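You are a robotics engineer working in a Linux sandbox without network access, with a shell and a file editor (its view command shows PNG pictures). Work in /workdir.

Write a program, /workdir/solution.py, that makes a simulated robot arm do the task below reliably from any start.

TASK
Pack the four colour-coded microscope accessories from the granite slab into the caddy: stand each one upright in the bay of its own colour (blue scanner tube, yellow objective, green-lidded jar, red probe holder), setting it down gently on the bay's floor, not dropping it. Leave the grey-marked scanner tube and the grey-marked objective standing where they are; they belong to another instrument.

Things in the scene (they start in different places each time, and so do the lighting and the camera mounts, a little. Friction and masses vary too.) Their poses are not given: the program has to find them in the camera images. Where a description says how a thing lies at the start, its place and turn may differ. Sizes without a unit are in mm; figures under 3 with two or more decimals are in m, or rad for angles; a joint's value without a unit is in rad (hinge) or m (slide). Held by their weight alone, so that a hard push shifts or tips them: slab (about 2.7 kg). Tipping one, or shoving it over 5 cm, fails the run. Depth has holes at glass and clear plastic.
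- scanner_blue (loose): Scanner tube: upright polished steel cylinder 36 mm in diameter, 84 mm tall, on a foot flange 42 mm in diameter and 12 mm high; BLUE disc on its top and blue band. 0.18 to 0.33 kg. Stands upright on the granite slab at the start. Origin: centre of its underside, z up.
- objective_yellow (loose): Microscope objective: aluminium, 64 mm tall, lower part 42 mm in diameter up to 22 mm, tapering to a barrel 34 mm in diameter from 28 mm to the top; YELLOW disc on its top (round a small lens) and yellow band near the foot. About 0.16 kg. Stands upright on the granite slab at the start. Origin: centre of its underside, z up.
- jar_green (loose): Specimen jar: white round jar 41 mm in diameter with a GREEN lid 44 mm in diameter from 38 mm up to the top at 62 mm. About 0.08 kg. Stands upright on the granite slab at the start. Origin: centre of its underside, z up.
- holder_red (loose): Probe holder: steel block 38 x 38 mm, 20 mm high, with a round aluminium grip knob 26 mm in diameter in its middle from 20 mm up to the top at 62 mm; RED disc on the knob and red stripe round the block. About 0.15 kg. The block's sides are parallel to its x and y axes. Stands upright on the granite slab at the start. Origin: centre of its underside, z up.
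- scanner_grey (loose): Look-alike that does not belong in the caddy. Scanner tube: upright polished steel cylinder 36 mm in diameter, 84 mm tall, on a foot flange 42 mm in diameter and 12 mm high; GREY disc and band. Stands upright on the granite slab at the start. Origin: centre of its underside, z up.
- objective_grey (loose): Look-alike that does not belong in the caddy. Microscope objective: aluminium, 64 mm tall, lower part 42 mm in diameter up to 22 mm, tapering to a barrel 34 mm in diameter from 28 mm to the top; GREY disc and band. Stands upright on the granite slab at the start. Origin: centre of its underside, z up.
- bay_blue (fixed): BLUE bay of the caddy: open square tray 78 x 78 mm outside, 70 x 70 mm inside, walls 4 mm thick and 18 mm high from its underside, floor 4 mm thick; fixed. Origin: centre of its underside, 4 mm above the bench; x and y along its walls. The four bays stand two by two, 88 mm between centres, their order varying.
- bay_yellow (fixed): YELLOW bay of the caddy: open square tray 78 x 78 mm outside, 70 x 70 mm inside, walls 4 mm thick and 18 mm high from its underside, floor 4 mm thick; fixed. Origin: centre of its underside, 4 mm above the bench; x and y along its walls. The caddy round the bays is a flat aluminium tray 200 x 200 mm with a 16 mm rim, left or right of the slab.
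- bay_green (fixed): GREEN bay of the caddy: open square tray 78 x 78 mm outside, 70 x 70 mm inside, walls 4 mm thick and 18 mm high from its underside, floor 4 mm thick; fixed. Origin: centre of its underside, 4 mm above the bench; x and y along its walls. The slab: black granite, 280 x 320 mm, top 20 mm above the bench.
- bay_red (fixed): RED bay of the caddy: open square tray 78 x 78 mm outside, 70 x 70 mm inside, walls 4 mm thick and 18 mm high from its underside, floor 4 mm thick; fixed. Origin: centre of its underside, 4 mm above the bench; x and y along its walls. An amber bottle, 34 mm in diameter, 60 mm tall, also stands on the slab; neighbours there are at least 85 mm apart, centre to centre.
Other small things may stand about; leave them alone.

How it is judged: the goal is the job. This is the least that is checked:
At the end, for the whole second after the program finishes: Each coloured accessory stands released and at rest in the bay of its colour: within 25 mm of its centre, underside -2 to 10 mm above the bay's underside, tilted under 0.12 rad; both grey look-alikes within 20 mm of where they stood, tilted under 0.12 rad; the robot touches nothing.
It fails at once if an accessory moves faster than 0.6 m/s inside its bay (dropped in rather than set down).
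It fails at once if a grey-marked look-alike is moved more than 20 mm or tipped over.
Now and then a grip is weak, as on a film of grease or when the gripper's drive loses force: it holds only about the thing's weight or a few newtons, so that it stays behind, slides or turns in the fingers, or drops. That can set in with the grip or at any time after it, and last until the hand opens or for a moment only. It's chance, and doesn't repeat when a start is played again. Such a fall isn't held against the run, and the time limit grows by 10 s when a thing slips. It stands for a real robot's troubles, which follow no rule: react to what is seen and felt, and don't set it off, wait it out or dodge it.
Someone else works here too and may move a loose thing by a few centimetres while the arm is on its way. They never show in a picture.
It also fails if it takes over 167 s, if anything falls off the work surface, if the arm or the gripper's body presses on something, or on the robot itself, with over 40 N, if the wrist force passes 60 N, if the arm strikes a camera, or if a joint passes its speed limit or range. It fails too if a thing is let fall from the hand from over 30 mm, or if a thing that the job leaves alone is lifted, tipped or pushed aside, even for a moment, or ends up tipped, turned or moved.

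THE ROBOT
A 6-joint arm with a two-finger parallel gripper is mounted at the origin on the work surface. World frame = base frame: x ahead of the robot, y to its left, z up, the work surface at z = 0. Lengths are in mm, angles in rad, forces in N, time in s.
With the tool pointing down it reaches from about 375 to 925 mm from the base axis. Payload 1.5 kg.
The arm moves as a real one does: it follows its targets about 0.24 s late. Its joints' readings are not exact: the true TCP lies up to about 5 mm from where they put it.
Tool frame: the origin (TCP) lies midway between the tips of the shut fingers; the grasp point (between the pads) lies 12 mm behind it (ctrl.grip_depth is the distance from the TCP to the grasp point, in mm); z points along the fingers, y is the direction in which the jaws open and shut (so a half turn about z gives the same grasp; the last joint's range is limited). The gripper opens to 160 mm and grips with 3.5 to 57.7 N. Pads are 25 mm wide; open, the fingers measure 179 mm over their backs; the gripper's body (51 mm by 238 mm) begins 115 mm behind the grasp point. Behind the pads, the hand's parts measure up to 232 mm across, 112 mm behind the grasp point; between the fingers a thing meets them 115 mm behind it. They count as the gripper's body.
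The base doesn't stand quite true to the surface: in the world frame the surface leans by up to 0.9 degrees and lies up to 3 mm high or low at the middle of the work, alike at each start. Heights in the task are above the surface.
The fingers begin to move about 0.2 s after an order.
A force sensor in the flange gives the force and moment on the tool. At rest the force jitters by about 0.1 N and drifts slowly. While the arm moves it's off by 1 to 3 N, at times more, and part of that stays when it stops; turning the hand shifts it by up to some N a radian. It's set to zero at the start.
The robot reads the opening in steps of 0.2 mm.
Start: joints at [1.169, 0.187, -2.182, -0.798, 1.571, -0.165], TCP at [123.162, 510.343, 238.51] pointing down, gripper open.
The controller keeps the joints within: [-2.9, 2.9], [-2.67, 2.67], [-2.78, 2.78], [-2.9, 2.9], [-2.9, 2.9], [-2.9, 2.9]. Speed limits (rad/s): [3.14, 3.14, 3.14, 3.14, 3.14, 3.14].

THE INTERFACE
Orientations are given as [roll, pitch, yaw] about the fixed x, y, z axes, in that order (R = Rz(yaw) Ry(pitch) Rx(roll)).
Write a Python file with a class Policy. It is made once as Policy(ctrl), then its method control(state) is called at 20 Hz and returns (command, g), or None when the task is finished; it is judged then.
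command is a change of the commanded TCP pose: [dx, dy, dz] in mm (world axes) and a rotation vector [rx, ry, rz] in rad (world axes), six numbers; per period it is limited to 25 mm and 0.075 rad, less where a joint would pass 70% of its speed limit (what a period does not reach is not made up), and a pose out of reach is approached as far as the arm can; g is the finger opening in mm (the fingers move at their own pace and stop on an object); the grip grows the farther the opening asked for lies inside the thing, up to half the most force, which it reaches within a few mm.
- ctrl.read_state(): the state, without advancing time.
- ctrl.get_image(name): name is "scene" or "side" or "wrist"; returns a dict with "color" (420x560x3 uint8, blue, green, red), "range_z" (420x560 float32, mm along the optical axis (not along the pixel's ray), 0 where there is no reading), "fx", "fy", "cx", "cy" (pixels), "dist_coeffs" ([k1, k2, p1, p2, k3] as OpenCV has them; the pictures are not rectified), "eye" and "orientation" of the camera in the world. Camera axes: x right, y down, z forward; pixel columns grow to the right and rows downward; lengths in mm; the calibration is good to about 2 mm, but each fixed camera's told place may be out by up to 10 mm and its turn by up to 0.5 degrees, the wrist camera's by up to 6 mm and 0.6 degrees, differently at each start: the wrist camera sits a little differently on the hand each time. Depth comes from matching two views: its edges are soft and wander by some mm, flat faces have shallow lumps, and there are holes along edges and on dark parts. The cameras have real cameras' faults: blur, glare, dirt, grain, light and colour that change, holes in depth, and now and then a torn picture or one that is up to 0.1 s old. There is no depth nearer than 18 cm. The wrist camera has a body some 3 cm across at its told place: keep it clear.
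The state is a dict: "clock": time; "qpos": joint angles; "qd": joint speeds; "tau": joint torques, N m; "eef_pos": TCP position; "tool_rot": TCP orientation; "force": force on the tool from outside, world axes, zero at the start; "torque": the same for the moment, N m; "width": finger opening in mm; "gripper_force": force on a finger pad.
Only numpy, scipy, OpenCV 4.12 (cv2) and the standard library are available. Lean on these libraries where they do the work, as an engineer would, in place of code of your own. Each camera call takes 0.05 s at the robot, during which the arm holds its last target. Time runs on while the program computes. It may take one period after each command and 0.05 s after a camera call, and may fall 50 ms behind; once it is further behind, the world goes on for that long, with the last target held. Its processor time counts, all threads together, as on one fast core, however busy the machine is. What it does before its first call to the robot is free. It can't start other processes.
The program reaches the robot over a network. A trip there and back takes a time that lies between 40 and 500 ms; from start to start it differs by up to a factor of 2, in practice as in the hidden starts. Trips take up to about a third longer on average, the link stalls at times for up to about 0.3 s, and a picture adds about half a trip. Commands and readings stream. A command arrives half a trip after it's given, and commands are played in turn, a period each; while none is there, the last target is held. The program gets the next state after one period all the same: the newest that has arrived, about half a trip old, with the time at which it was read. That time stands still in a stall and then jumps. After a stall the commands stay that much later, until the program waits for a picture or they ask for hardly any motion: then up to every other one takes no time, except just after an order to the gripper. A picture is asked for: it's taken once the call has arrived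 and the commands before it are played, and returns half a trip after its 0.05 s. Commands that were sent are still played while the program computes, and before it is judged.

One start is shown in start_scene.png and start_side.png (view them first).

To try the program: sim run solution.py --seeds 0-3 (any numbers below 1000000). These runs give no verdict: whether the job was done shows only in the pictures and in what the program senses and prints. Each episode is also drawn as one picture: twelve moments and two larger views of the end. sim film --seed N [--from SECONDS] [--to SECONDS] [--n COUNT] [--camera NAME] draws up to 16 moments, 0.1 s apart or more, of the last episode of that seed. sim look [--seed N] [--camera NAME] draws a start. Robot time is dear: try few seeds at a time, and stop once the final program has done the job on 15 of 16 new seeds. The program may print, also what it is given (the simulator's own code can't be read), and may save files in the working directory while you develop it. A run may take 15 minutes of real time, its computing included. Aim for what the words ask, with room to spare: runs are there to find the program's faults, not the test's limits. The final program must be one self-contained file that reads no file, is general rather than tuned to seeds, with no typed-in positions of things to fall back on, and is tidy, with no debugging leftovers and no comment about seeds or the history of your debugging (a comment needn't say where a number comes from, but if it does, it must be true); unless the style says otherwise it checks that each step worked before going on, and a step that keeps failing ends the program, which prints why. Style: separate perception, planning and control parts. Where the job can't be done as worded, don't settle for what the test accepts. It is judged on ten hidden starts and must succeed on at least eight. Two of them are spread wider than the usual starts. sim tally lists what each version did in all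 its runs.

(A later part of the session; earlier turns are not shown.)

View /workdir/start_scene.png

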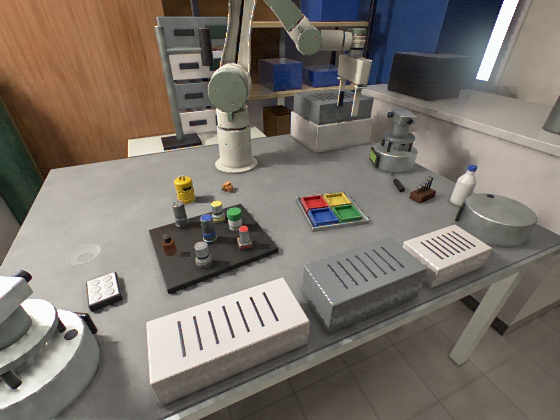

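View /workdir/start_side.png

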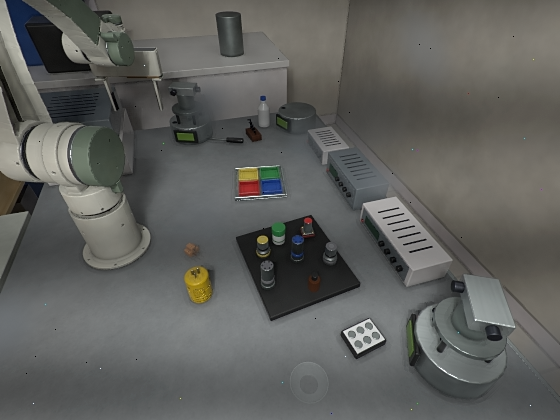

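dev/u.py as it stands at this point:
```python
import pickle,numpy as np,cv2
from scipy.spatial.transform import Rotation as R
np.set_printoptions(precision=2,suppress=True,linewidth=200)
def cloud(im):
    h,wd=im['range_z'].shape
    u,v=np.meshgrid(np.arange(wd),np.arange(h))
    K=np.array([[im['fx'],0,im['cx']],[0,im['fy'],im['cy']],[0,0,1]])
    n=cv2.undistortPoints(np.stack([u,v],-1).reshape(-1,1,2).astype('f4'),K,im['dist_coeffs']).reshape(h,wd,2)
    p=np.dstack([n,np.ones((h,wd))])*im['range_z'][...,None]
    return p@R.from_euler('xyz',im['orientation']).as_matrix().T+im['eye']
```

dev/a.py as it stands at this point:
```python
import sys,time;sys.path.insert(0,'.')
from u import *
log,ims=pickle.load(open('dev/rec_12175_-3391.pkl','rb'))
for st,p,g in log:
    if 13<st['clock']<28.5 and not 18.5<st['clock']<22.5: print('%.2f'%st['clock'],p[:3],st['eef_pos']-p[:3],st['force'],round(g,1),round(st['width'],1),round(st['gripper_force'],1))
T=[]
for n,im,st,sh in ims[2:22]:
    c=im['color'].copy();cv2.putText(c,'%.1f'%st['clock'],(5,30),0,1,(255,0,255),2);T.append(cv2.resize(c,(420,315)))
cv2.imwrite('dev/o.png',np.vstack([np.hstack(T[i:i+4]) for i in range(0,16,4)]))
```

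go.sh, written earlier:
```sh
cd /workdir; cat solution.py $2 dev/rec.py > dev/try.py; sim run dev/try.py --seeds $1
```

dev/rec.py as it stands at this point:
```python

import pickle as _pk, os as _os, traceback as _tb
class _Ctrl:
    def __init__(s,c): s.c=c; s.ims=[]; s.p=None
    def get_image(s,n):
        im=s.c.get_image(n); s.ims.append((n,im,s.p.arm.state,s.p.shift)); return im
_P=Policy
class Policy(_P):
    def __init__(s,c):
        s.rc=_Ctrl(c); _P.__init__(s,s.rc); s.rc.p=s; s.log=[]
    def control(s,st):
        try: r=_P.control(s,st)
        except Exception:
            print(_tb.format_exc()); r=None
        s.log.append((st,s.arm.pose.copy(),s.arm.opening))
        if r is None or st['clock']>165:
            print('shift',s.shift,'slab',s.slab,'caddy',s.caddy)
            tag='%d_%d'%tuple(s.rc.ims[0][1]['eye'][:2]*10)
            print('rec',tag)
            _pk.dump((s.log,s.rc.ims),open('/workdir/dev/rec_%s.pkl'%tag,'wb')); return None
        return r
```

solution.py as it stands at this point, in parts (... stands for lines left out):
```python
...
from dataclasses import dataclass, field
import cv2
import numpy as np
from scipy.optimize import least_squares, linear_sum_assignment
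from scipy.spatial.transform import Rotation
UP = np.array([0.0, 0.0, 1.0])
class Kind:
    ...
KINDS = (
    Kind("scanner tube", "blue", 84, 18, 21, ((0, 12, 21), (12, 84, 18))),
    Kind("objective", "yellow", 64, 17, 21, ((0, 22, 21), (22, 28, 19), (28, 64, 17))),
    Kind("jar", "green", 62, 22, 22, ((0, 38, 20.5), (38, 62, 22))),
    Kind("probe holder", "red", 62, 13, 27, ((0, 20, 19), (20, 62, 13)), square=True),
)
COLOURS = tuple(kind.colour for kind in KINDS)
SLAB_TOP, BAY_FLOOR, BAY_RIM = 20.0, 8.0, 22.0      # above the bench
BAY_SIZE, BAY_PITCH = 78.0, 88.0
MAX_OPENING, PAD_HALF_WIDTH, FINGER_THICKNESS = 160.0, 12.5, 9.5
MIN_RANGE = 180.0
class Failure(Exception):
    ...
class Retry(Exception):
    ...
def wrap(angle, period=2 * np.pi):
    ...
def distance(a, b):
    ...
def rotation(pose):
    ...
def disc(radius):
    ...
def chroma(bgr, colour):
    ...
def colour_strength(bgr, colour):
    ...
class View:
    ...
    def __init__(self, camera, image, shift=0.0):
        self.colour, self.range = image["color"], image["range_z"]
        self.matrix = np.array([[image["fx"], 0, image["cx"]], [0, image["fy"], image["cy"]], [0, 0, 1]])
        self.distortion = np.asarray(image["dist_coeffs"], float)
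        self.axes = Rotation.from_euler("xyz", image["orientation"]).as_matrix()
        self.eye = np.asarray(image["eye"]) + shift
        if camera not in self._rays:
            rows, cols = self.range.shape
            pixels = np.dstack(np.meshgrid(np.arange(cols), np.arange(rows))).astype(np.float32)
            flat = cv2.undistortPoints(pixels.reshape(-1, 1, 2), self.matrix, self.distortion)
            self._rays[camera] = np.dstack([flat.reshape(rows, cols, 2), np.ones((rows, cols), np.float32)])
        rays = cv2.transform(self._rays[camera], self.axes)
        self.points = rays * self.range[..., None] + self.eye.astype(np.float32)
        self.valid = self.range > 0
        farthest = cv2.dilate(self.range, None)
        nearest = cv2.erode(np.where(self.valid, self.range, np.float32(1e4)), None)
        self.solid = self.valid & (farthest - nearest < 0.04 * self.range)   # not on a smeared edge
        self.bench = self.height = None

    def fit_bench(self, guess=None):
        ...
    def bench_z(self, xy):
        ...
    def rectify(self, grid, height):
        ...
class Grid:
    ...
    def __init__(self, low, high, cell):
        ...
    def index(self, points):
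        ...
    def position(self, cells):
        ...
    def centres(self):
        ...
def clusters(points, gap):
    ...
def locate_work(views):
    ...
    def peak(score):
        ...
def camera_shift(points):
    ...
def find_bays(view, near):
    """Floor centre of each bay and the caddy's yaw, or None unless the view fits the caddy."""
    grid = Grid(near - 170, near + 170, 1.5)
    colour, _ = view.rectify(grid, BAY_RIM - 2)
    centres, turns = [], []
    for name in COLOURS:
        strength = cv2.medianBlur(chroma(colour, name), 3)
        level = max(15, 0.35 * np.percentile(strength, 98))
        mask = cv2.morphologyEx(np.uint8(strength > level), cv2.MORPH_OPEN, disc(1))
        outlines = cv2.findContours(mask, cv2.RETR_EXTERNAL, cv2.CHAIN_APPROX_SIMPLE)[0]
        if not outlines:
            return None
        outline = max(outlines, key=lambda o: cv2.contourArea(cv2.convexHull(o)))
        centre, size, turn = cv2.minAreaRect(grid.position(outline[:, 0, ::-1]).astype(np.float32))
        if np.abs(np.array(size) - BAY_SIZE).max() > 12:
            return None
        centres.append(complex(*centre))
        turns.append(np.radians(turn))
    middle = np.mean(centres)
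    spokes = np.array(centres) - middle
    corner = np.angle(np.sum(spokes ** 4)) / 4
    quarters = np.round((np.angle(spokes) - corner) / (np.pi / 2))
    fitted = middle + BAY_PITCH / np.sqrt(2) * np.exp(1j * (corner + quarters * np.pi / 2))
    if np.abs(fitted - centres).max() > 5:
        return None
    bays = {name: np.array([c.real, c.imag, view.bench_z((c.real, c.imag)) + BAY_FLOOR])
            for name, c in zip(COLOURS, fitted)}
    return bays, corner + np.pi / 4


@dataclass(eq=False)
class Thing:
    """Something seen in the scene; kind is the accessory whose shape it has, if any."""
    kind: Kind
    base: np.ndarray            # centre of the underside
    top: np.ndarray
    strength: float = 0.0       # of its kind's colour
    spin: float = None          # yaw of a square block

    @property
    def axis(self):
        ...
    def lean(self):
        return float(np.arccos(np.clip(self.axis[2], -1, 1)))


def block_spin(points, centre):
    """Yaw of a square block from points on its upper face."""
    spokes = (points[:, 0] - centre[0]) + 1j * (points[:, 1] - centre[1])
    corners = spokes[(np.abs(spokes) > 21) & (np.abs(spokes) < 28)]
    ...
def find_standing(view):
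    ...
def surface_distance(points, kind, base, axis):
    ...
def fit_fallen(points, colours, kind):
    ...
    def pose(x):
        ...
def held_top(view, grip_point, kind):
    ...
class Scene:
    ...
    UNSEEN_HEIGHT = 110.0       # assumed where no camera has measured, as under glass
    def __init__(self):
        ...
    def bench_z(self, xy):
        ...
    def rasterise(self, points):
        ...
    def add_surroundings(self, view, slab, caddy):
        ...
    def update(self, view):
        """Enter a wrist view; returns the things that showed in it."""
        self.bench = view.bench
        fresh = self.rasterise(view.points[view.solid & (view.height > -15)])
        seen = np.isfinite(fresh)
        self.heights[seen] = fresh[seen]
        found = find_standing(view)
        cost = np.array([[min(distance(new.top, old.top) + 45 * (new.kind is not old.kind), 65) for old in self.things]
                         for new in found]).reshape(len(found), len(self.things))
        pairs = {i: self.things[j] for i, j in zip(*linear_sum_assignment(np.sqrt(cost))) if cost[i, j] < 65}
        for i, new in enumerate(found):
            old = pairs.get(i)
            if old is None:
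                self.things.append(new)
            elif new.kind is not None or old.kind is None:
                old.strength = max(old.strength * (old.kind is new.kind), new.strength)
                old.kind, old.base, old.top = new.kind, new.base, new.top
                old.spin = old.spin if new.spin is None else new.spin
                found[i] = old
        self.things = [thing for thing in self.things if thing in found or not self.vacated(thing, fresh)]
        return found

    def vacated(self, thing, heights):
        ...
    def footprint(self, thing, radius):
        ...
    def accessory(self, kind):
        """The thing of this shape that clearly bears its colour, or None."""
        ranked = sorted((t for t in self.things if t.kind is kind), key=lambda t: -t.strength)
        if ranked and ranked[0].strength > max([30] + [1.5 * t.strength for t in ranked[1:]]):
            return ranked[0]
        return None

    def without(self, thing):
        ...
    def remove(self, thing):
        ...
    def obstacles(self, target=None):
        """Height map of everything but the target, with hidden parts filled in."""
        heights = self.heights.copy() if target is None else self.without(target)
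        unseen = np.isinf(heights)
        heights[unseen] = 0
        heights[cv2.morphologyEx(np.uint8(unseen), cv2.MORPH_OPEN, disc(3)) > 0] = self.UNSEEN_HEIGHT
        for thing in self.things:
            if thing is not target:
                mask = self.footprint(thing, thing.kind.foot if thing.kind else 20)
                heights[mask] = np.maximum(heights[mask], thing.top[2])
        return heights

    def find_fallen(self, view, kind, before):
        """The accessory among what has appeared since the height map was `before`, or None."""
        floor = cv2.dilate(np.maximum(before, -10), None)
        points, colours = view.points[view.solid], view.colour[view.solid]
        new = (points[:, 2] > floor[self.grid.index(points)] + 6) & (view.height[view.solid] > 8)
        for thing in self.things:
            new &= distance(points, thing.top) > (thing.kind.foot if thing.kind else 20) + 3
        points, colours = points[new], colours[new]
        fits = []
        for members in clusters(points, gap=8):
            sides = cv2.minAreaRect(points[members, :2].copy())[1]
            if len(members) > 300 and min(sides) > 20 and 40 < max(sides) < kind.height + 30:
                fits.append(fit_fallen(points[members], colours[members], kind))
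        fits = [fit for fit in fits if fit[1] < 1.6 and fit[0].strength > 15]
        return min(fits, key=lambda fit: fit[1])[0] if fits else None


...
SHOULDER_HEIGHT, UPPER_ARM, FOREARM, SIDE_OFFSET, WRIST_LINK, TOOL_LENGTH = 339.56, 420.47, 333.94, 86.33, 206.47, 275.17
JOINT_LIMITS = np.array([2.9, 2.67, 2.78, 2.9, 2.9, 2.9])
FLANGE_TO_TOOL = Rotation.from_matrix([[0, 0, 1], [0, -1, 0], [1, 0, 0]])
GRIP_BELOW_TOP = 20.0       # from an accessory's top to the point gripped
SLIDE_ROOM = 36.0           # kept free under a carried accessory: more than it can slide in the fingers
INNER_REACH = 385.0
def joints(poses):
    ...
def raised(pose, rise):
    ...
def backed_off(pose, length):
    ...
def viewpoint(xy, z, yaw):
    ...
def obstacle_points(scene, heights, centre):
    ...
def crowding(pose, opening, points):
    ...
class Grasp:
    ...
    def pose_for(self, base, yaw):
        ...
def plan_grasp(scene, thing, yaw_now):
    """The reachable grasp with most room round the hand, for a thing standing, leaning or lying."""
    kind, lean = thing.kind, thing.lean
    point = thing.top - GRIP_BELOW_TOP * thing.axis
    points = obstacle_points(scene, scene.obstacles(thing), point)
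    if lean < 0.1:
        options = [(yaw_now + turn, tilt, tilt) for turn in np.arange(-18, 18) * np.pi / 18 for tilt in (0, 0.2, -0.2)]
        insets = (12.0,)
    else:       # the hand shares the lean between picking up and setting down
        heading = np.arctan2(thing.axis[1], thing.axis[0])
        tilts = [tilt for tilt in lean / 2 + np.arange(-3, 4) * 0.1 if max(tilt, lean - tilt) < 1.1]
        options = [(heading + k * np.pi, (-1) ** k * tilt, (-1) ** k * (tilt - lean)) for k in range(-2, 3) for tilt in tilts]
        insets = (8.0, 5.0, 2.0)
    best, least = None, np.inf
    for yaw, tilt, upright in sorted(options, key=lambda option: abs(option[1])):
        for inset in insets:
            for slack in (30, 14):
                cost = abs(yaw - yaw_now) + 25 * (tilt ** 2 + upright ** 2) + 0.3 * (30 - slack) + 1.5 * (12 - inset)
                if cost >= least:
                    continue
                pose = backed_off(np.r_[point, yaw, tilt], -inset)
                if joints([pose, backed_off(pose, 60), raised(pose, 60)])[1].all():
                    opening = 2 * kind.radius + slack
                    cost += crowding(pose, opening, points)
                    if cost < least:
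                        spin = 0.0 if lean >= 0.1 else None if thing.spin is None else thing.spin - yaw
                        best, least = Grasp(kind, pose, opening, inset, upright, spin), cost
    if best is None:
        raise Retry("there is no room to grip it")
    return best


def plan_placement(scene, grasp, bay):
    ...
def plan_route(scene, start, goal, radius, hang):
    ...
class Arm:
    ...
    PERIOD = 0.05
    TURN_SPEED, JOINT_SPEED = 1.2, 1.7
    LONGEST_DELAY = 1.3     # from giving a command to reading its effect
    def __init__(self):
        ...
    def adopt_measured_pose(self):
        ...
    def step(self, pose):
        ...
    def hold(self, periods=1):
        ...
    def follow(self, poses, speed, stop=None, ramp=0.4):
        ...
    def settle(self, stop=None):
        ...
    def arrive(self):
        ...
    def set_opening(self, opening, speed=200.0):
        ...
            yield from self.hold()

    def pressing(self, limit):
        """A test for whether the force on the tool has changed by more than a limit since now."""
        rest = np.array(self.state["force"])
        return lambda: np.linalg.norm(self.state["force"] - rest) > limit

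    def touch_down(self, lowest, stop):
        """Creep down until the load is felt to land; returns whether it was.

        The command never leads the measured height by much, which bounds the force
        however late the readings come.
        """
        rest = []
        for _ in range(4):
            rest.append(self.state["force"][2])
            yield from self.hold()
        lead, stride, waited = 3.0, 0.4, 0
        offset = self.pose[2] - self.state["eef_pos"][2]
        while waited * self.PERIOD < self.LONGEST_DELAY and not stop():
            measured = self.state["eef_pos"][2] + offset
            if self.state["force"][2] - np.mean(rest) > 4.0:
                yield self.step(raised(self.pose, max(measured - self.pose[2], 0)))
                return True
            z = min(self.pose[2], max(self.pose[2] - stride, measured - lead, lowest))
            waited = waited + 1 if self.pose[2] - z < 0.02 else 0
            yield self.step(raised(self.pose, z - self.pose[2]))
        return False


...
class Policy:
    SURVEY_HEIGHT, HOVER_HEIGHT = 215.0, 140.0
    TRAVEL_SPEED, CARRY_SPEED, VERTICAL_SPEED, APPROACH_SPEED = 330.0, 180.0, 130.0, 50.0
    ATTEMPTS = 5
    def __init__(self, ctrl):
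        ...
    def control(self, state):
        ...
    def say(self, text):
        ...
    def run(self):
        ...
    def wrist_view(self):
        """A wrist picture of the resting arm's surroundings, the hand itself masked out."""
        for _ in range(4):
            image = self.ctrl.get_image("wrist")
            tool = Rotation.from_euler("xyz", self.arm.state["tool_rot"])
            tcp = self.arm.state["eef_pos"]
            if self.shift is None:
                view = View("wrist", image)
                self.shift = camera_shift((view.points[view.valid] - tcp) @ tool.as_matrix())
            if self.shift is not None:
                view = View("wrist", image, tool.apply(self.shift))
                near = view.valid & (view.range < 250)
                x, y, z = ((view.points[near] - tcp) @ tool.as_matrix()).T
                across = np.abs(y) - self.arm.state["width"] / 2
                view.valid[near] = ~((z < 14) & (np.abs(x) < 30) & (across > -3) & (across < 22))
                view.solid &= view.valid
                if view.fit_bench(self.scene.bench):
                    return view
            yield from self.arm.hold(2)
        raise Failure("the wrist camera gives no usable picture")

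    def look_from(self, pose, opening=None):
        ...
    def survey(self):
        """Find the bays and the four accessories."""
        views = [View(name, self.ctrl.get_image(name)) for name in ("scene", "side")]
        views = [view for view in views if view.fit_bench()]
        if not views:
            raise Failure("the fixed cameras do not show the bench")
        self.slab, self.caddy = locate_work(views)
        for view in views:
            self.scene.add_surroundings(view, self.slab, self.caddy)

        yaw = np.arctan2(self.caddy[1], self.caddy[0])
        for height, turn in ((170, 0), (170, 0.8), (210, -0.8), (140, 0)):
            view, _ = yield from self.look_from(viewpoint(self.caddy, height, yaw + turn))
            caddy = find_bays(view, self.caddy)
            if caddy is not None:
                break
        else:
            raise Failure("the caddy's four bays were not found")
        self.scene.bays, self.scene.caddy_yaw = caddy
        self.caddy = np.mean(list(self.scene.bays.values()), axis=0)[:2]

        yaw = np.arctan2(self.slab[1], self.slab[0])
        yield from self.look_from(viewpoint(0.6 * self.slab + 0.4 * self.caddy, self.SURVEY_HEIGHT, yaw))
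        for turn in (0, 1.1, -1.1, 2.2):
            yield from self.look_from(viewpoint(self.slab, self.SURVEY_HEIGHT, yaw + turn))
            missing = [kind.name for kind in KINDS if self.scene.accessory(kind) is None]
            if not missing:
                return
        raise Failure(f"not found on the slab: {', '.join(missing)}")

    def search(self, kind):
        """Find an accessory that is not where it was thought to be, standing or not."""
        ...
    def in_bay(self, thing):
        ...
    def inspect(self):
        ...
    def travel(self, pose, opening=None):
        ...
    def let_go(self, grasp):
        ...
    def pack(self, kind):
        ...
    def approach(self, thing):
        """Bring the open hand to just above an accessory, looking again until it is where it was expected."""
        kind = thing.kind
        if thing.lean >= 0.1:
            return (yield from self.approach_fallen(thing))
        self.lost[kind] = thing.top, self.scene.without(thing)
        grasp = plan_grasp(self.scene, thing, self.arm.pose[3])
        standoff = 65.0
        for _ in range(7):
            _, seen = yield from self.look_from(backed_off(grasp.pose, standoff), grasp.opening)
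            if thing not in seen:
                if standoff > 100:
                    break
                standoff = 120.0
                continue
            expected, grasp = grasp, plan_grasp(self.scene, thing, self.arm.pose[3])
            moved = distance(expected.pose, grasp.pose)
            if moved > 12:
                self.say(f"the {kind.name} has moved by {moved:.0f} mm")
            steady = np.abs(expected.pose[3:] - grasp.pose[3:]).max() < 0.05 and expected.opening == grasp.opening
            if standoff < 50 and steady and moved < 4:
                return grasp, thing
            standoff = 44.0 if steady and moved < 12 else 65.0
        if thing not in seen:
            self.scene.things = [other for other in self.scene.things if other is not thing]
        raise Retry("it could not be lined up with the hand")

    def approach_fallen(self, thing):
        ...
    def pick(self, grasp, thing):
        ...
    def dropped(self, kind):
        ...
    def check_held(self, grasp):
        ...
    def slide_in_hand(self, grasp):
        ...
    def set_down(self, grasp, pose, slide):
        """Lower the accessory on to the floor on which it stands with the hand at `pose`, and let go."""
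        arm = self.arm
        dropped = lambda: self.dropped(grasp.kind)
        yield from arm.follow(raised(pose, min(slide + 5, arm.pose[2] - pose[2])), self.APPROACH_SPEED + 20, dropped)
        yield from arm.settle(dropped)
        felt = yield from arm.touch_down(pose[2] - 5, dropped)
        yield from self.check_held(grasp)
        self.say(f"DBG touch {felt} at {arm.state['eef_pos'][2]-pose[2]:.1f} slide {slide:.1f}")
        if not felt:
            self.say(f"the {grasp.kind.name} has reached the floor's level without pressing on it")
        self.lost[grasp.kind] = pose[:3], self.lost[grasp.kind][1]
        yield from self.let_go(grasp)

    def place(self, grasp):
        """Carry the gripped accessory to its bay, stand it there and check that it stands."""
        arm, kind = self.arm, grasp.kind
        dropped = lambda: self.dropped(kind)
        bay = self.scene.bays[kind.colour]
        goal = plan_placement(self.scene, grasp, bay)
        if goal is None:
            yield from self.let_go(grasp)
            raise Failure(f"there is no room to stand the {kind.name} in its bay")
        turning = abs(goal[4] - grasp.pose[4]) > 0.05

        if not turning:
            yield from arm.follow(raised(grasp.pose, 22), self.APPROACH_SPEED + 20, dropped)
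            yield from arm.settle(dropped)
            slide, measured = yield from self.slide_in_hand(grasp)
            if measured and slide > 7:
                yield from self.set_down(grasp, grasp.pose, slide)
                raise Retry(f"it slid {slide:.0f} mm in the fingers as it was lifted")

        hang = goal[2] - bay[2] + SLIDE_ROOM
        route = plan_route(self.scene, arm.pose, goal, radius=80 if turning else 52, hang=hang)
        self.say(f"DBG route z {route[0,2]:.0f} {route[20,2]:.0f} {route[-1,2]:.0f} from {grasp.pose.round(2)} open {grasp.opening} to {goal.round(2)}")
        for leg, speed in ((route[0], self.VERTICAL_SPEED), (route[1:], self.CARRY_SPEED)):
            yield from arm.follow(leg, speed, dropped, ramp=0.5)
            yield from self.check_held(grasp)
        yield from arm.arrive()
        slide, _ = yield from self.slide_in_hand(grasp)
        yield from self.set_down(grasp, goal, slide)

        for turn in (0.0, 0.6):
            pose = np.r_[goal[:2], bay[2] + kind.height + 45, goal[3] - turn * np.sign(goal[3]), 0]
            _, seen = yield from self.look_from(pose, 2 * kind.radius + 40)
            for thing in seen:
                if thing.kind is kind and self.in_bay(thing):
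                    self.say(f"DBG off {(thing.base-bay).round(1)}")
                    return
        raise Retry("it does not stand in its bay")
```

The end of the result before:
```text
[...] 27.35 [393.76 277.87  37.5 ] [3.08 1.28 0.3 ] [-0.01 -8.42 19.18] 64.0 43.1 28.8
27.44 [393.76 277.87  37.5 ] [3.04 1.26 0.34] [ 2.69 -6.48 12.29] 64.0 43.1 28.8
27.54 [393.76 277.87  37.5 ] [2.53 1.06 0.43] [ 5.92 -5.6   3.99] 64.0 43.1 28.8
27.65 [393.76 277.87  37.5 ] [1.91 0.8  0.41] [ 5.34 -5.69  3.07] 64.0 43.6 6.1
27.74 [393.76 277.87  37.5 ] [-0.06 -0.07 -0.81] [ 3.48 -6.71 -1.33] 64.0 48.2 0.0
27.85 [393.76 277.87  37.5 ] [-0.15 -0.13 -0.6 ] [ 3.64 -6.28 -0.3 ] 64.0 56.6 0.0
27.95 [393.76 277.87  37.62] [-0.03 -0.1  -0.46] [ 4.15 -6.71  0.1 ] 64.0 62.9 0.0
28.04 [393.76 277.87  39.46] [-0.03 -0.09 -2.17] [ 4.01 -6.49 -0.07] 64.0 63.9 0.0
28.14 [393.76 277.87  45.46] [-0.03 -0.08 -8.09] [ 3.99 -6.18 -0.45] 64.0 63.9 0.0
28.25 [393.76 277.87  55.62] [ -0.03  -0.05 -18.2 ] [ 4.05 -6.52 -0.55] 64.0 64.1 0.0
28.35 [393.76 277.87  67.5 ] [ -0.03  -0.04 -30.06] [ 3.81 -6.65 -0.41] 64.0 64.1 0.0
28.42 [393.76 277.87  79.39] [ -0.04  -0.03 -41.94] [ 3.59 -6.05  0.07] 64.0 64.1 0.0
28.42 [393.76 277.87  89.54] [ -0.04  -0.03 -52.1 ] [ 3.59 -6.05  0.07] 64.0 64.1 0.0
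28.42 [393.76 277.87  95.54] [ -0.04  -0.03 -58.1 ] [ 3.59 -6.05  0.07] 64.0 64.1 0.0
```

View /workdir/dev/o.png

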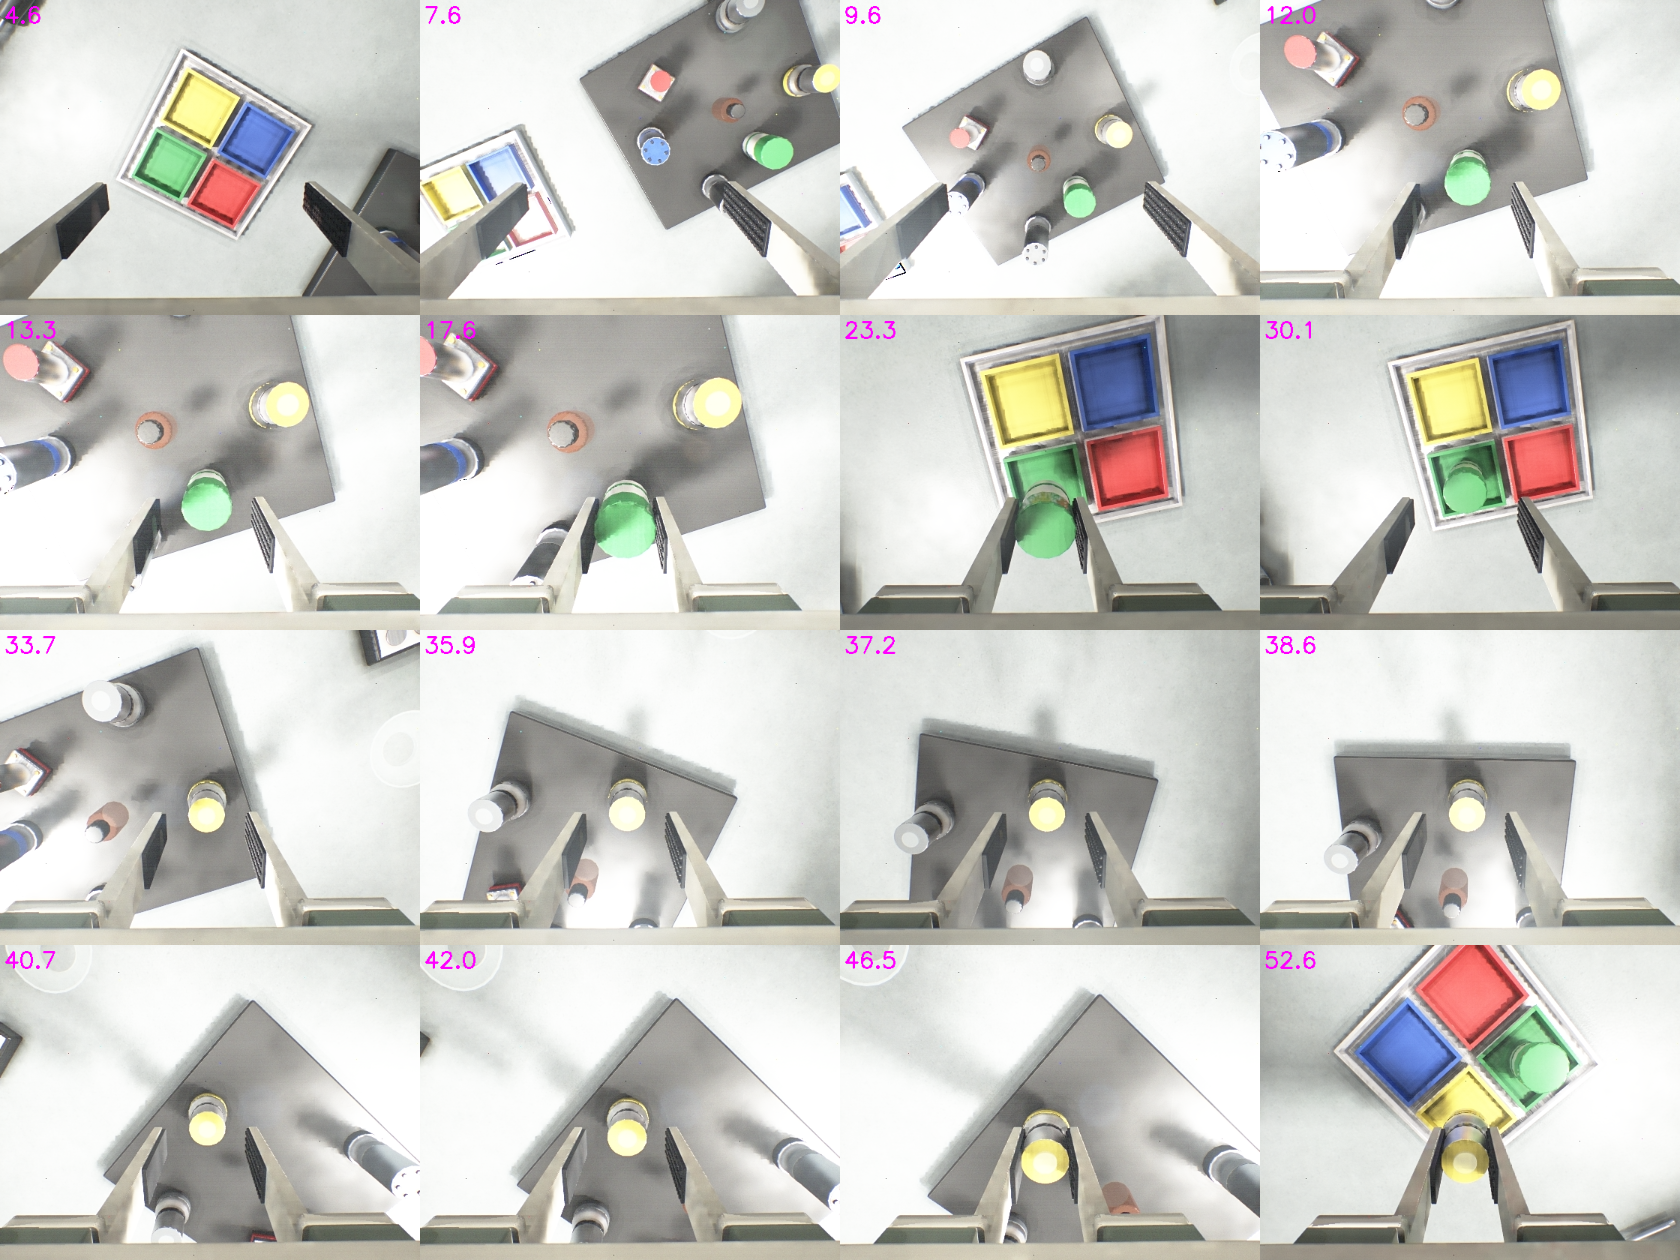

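```bash
cd /workdir; cat > dev/a.py <<'E'
import sys,time;sys.path.insert(0,'.')
from u import *
from solution import *
log,ims=pickle.load(open('dev/rec_12175_-3391.pkl','rb'))
class C:
    def get_image(s,n): return s.im
c=C();p=Policy(c);T=[];U=[]
for n,im,st,sh in ims[2:]:
    c.im=im;p.arm.state=st
    try: next(p.wrist_view())
    except StopIteration as e: v=e.value
    if st['gripper_force']>5: continue
    f=p.scene.update(v)
    h=p.scene.heights[90:190,120:220];h=np.where(np.isinf(h),-20,h)
    T.append(cv2.resize(cv2.applyColorMap(np.uint8(np.clip(h*2+40,0,255)),cv2.COLORMAP_JET),None,fx=4,fy=4,interpolation=0))
    print(st['clock'],len(f),len(p.scene.things))
    if len(T) in(4,5,7):
        z=cv2.applyColorMap(np.uint8(np.clip(v.height*2+40,0,255)),cv2.COLORMAP_JET);z[~v.valid]=0;z[v.valid&~v.solid]=255;U.append(z)
cv2.imwrite('dev/o.png',np.vstack([np.hstack(T[i:i+4]) for i in range(0,12,4)]))
cv2.imwrite('dev/o2.png',np.hstack(U))
E
python3 dev/a.py
```

View /workdir/dev/o.png

View /workdir/dev/o2.png

```text
4.5583 0 0
7.5917 5 5
9.6167 6 7
12.0083 5 7
13.3417 4 7
30.05 1 8
33.7167 3 8
35.9083 3 8
37.2417 3 8
38.5667 1 8
40.7167 1 7
41.9917 1 7
59.3583 2 8
62.4917 4 8
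63.8083 4 8
79.1583 1 9
82.0417 3 8
83.3333 3 8
85.2667 4 8
86.5917 3 8
102.1833 1 8
104.2583 4 8
```

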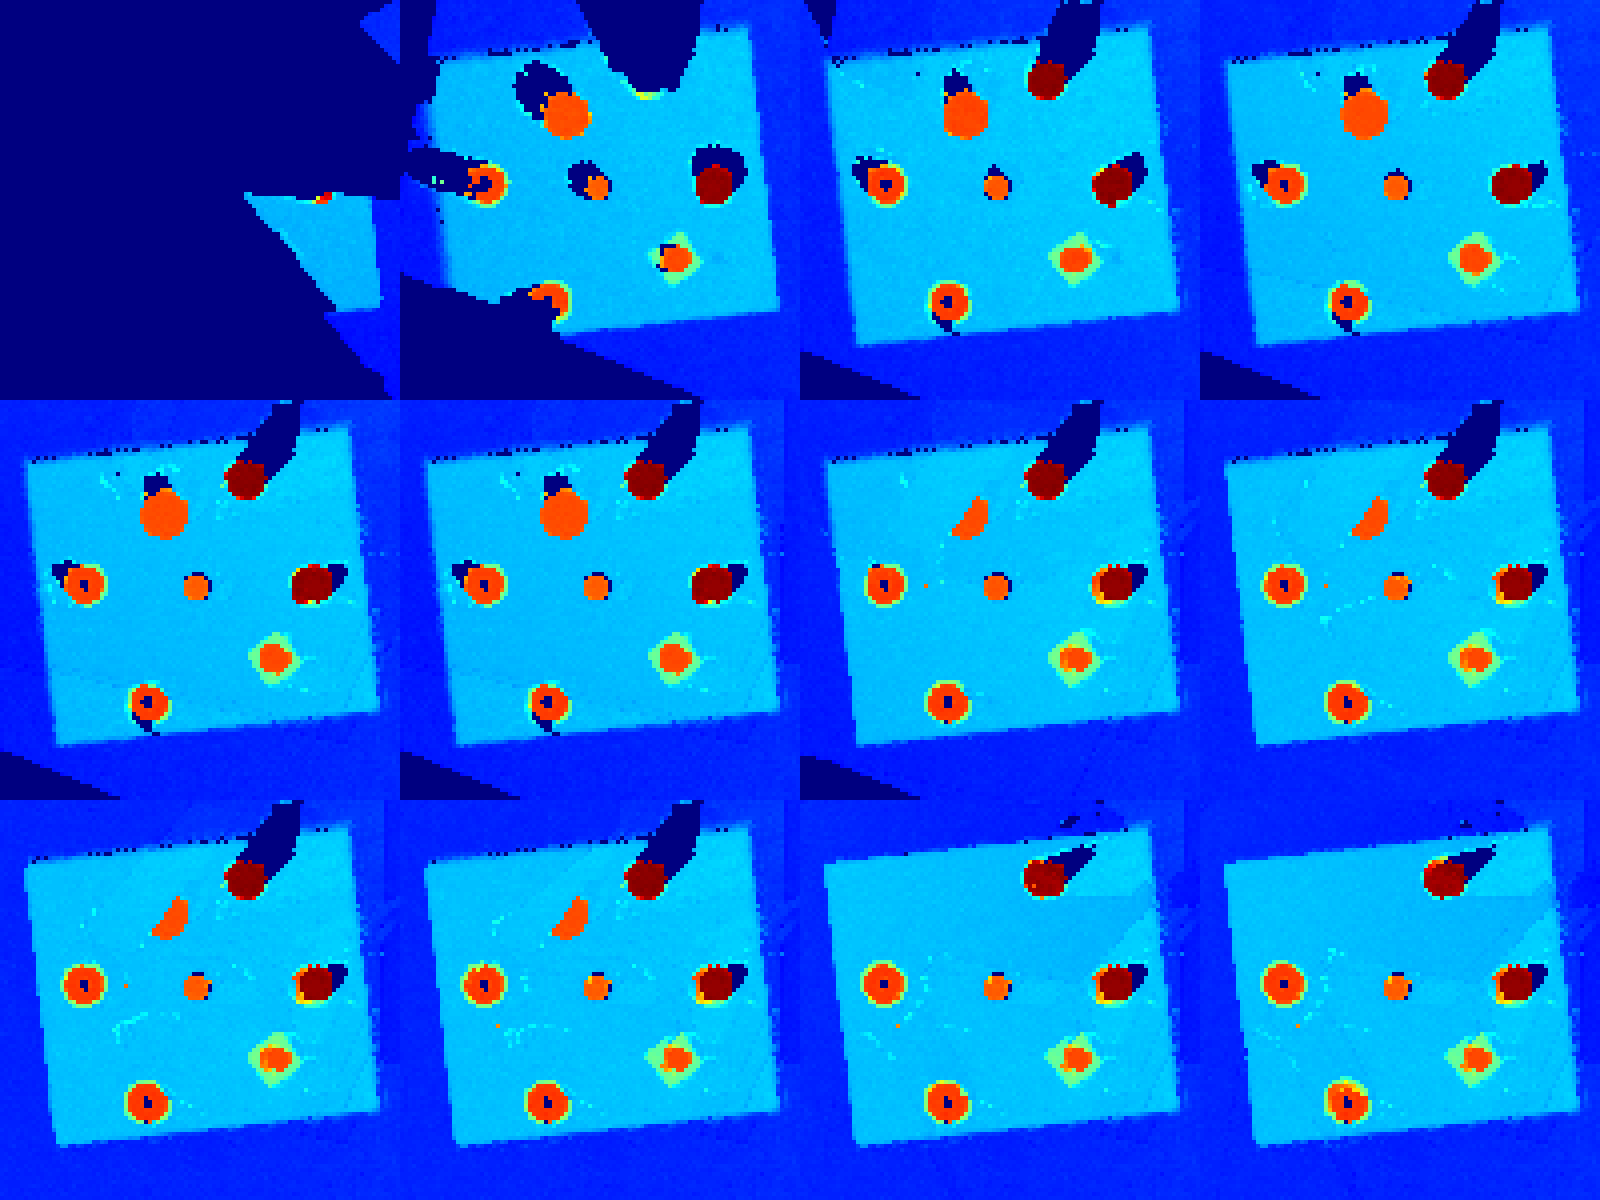

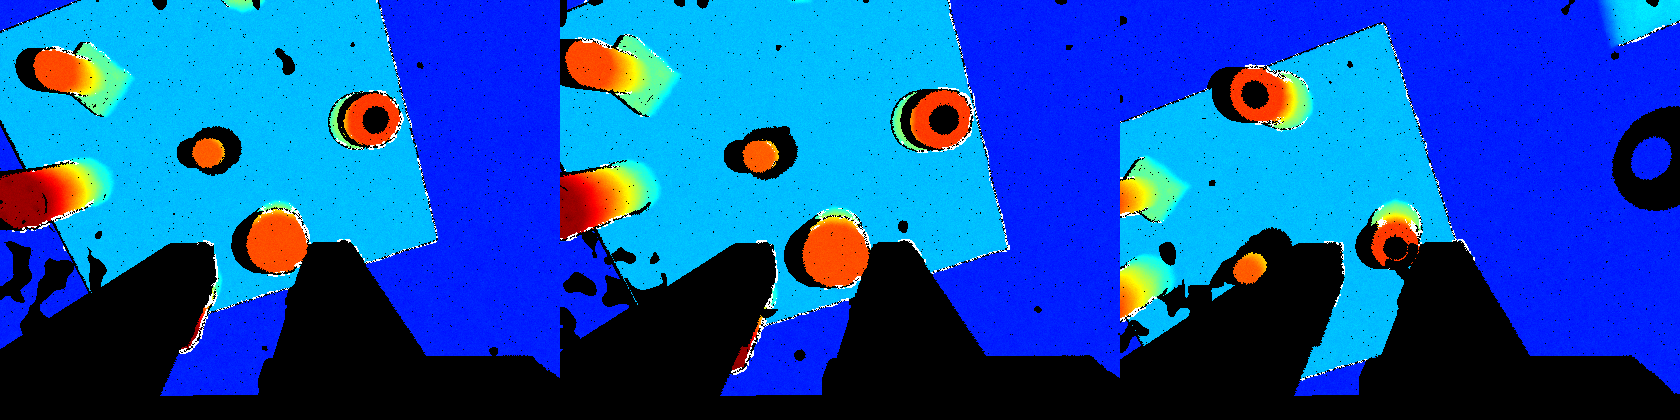

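```bash
cd /workdir; python3 - <<'E'
s=open('solution.py').read()
def rep(a,b):
    global s
    assert s.count(a)==1,a
    s=s.replace(a,b)
rep('''        self.solid = self.valid & (farthest - nearest < 0.04 * self.range)   # not on a smeared edge
''','''        smooth = self.valid & (farthest - nearest < 0.04 * self.range)
        self.solid = smooth & (cv2.medianBlur(np.uint8(smooth), 5) > 0)     # no smeared edges, no stray pixels
''')
rep('''                view.valid[near] = ~((z < 14) & (np.abs(x) < 30) & (across > -3) & (across < 22))
                view.solid &= view.valid
''','''                fingers = np.zeros(near.shape, np.uint8)
                fingers[near] = (z < 14) & (np.abs(x) < 30) & (across > -3) & (across < 22)
                view.valid &= cv2.dilate(fingers, disc(2)) == 0
                view.solid &= view.valid
''')
rep('''    spin: float = None          # yaw of a square block
''','''    spin: float = None          # yaw of a square block
    foreign: bool = False       # known not to belong in the caddy
''')
rep('''        cost = np.array([[min(distance(new.top, old.top) + 45 * (new.kind is not old.kind), 65) for old in self.things]
                         for new in found]).reshape(len(found), len(self.things))
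''','''        cost = np.array([[min(new.unlikeness(old), 65) for old in self.things] for new in found])
        cost = cost.reshape(len(found), len(self.things))
''')
rep('''        return float(np.arccos(np.clip(self.axis[2], -1, 1)))
''','''        return float(np.arccos(np.clip(self.axis[2], -1, 1)))

    def unlikeness(self, earlier):
        """Distance from a thing seen earlier, plus a penalty if it does not look the same."""
        differs = self.kind is not earlier.kind or (earlier.foreign and self.strength > earlier.strength + 35)
        return distance(self.top, earlier.top) + 45 * differs
''')
rep("if t.kind is kind), key","if t.kind is kind and not t.foreign), key")
rep('''            if not missing:
                return
''','''            if not missing:
                wanted = [self.scene.accessory(kind) for kind in KINDS]
                for thing in self.scene.things:
                    thing.foreign = thing not in wanted
                return
''')
rep('''        floor = cv2.dilate(np.maximum(before, -10), None)
''','''        floor = cv2.dilate(np.where(np.isinf(before), np.float32(SLAB_TOP), before), None)
''')
rep('''        for thing in self.things:
            new &= distance''','''        self.things = [thing for thing in self.things if thing.foreign or thing.kind is not None]
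        for thing in self.things:
            new &= distance''')
rep('''                cost = abs(yaw - yaw_now) + 25 *''','''                turn = abs(yaw - yaw_now)
                cost = turn + 3 * (turn > 0.02) + 25 *''')
rep(''' + 0.3 * (30 - slack) + 1.5 * (12 - inset)
''','''
                cost += 0.3 * (30 - slack) + 1.5 * (12 - inset)
''')
rep('''        if thing.lean >= 0.1:
            return (yield''','''        if thing not in self.scene.things:
            return (yield''')
rep('''    def touch_down(self, lowest, stop):
        """Creep down until the load is felt to land; returns whether it was.
''','''    def touch_down(self, expected, stop):
        """Creep down, to a little below the expected height at most, until the load is felt to land.
''')
rep('''        lead, stride, waited = 3.0, 0.4, 0
''','''        lowest, stride, waited = expected - 5, 0.5, 0
''')
rep('''            z = min(self.pose[2], max(''','''            lead = np.clip(measured - expected + 1, 2.0, 4.0)
            z = min(self.pose[2], max(''')
rep("arm.touch_down(pose[2] - 5, dropped)","arm.touch_down(pose[2], dropped)")
rep("min(slide + 5, arm","min(slide + 4, arm")
rep("{grasp.pose.round(2)} open {grasp.opening} to {goal.round(2)}","{grasp.pose.round(2).tolist()} open {grasp.opening} to {goal.round(2).tolist()}")
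open('solution.py','w').write(s)
s=open('dev/rec.py').read()
rep("s.ims.append((n,im,","s.ims.append((n,dict(im,range_z=(im['range_z']*20).astype('u2')),")
rep("(s.log,s.rc.ims)","(s.log,s.rc.ims[-54:])")
open('dev/rec.py','w').write(s)
E
rm dev/rec_*; sh dev/go.sh 2-5
```

```text
seed 2: ran (102.44 s, 0.24 s of it while the program computed)
  peaks (forces smoothed over 0.04 s; joint_speed as a share of its limit): {'wrist_N': 22.12, 'joint_speed': 0.52}
  printed:
    [ 20.7 s] DBG route z 92 92 92 from [557.56, 212.76, 49.42, 0.51, 0.0] open 56 to [520.36, -146.48, 37.96, 0.88, 0.0]
    [ 28.9 s] DBG touch True at -1.2 slide 3.7
    [ 32.0 s] DBG off [ 0.6 -0.7 -0.9]
    [ 32.0 s] the red probe holder stands in its bay
    [ 41.9 s] DBG route z 137 92 91 from [468.55, 198.22, 49.16, 0.88, 0.0] open 74 to [435.86, -121.91, 38.39, 0.61, 0.0]
    [ 50.4 s] DBG touch True at -2.0 slide 0.4
    [ 53.4 s] DBG off [ 0.7 -0.6 -1.1]
    [ 53.4 s] the green jar stands in its bay
    [ 64.2 s] DBG route z 150 94 91 from [473.04, 366.75, 52.28, -0.78, 0.0] open 64 to [544.93, -61.98, 39.26, -0.78, 0.0]
    [ 73.4 s] DBG touch True at -0.5 slide 3.7
    [ 76.4 s] DBG off [ 1.8 -0.3 -0.2]
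    [ 76.4 s] the yellow objective stands in its bay
    [ 86.8 s] DBG route z 168 112 112 from [545.3, 335.76, 72.12, 0.09, 0.0] open 66 to [460.43, -37.41, 59.69, 0.35, 0.0]
    [ 95.2 s] DBG touch True at 6.4 slide 7.1
    [ 98.1 s] DBG off [ 1.4 -0.1 -0.2]
    [ 98.1 s] the blue scanner tube stands in its bay
    [100.5 s] all four accessories stand in their bays
    shift [ 3.85515612 -2.1824225   3.91660911] slab [481. 267.] caddy [490.39675903 -91.94345284]
    rec 12354_-3297
seed 3: ran (97.7 s, 0.23 s of it while the program computed)
  peaks (forces smoothed over 0.04 s; joint_speed as a share of its limit): {'wrist_N': 11.81, 'joint_speed': 0.34}
  printed:
    [ 18.3 s] DBG route z 99 90 90 from [508.17, -78.57, 48.44, -0.3, 0.0] open 56 to [505.52, 290.07, 37.83, -0.89, 0.0]
    [ 26.3 s] DBG touch True at -0.5 slide 8.4
    [ 29.1 s] DBG off [ 2.1  0.6 -0.6]
    [ 29.1 s] the red probe holder stands in its bay
    [ 38.6 s] DBG route z 172 92 89 from [507.38, -220.64, 47.99, -2.46, 0.0] open 74 to [591.47, 271.22, 36.99, -2.2, 0.0]
    [ 48.4 s] DBG touch True at -0.5 slide 8.4
    [ 51.2 s] DBG off [ 2.1 -0.1 -0.1]
    [ 51.2 s] the green jar stands in its bay
    [ 60.9 s] DBG route z 172 139 111 from [616.03, -240.97, 70.32, -2.2, 0.0] open 66 to [486.66, 204.11, 59.78, -2.2, 0.0]
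    [ 70.3 s] DBG touch True at -0.7 slide 8.3
    [ 73.1 s] DBG off [ 1.6 -0.7 -0.5]
    [ 73.1 s] the blue scanner tube stands in its bay
    [ 81.7 s] DBG route z 96 91 91 from [443.16, -147.34, 50.54, -2.2, 0.0] open 64 to [572.62, 185.26, 38.94, -2.2, 0.0]
    [ 89.9 s] DBG touch True at -0.1 slide 8.4
    [ 92.7 s] DBG off [ 1.6 -0.4 -0.2]
    [ 92.7 s] the yellow objective stands in its bay
    [ 95.9 s] all four accessories stand in their bays
    shift [-0.29278258 -0.73354687  7.68329815] slab [ 535. -165.] caddy [539.06858063 237.66474152]
    rec 12359_-3442
seed 4: ran (94.51 s, 0.22 s of it while the program computed)
  peaks (forces smoothed over 0.04 s; joint_speed as a share of its limit): {'wrist_N': 9.68, 'joint_speed': 0.39}
  printed:
    [ 18.9 s] DBG route z 150 89 89 from [622.47, 149.19, 49.81, 0.14, 0.0] open 64 to [573.39, -362.67, 36.56, 0.14, 0.0]
    [ 27.1 s] DBG touch True at 1.0 slide 0.0
    [ 29.9 s] DBG off [ 1.6 -0.   0.3]
    [ 29.9 s] the yellow objective stands in its bay
    [ 38.8 s] DBG route z 93 91 90 from [637.91, 51.11, 47.6, 0.14, 0.0] open 56 to [487.14, -345.2, 35.38, 0.31, 0.0]
    [ 46.0 s] DBG touch True at 0.5 slide 0.0
    [ 48.8 s] DBG off [ 0.8 -0.5 -0.1]
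    [ 48.8 s] the red probe holder stands in its bay
    [ 58.6 s] DBG route z 198 115 109 from [530.82, 223.1, 70.57, -0.74, 0.0] open 66 to [590.86, -276.43, 56.51, -0.74, 0.0]
    [ 67.4 s] DBG touch True at 1.3 slide 0.0
    [ 70.2 s] DBG off [ 1.4 -0.3  0.2]
    [ 70.2 s] the blue scanner tube stands in its bay
    [ 79.7 s] DBG route z 176 122 87 from [455.44, 144.06, 47.8, -0.39, 0.0] open 74 to [504.61, -258.95, 35.33, -0.39, 0.0]
    [ 87.8 s] DBG touch True at 0.1 slide 0.1
    [ 90.5 s] DBG off [ 1.1 -0.1 -0.3]
    [ 90.5 s] the green jar stands in its bay
    [ 92.8 s] all four accessories stand in their bays
    shift [-1.06844849 -0.98765117 -0.23275041] slab [541.  75.] caddy [ 538.99999237 -310.81250763]
    rec 12331_-3204
seed 5: ran (99.61 s, 0.26 s of it while the program computed)
  peaks (forces smoothed over 0.04 s; joint_speed as a share of its limit): {'wrist_N': 14.39, 'joint_speed': 0.23}
  printed:
    [ 19.5 s] DBG route z 152 97 90 from [446.17, -231.85, 50.07, -0.39, 0.0] open 56 to [492.51, 277.92, 38.38, 0.22, 0.0]
    [ 28.2 s] DBG touch True at 0.4 slide 0.4
    [ 31.1 s] DBG off [ 1.5  0.7 -0. ]
    [ 31.1 s] the red probe holder stands in its bay
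    [ 41.9 s] DBG route z 174 172 112 from [516.22, -314.72, 72.1, 0.22, 0.0] open 66 to [576.94, 253.1, 60.05, 0.22, 0.0]
    [ 51.2 s] DBG touch True at 0.5 slide 0.2
    [ 54.3 s] DBG off [ 1.6  0.7 -0. ]
    [ 54.3 s] the blue scanner tube stands in its bay
    [ 64.3 s] DBG route z 96 90 90 from [414.1, -143.87, 49.49, -0.65, 0.0] open 74 to [467.69, 193.5, 38.58, -0.65, 0.0]
    [ 71.6 s] DBG touch True at -0.7 slide 0.3
    [ 74.5 s] DBG off [ 1.9  0.3 -0.4]
    [ 74.5 s] the green jar stands in its bay
    [ 84.2 s] DBG route z 112 92 92 from [513.29, -189.25, 51.83, -0.65, 0.0] open 64 to [552.12, 168.68, 40.24, -0.65, 0.0]
    [ 92.3 s] DBG touch True at -0.1 slide 0.3
    [ 95.2 s] DBG off [ 2.   0.4 -0.5]
    [ 95.2 s] the yellow objective stands in its bay
    [ 97.7 s] all four accessories stand in their bays
    shift [-4.05191881 -2.32134657  0.61304341] slab [ 511. -213.] caddy [522.31681824 223.29926682]
    rec 12256_-3488
seed 2 drawn, picture: /workdir/pics/film_8_2.png
seed 3 drawn, picture: /workdir/pics/film_8_3.png
seed 4 drawn, picture: /workdir/pics/film_8_4.png
seed 5 drawn, picture: /workdir/pics/film_8_5.png
4 run
```

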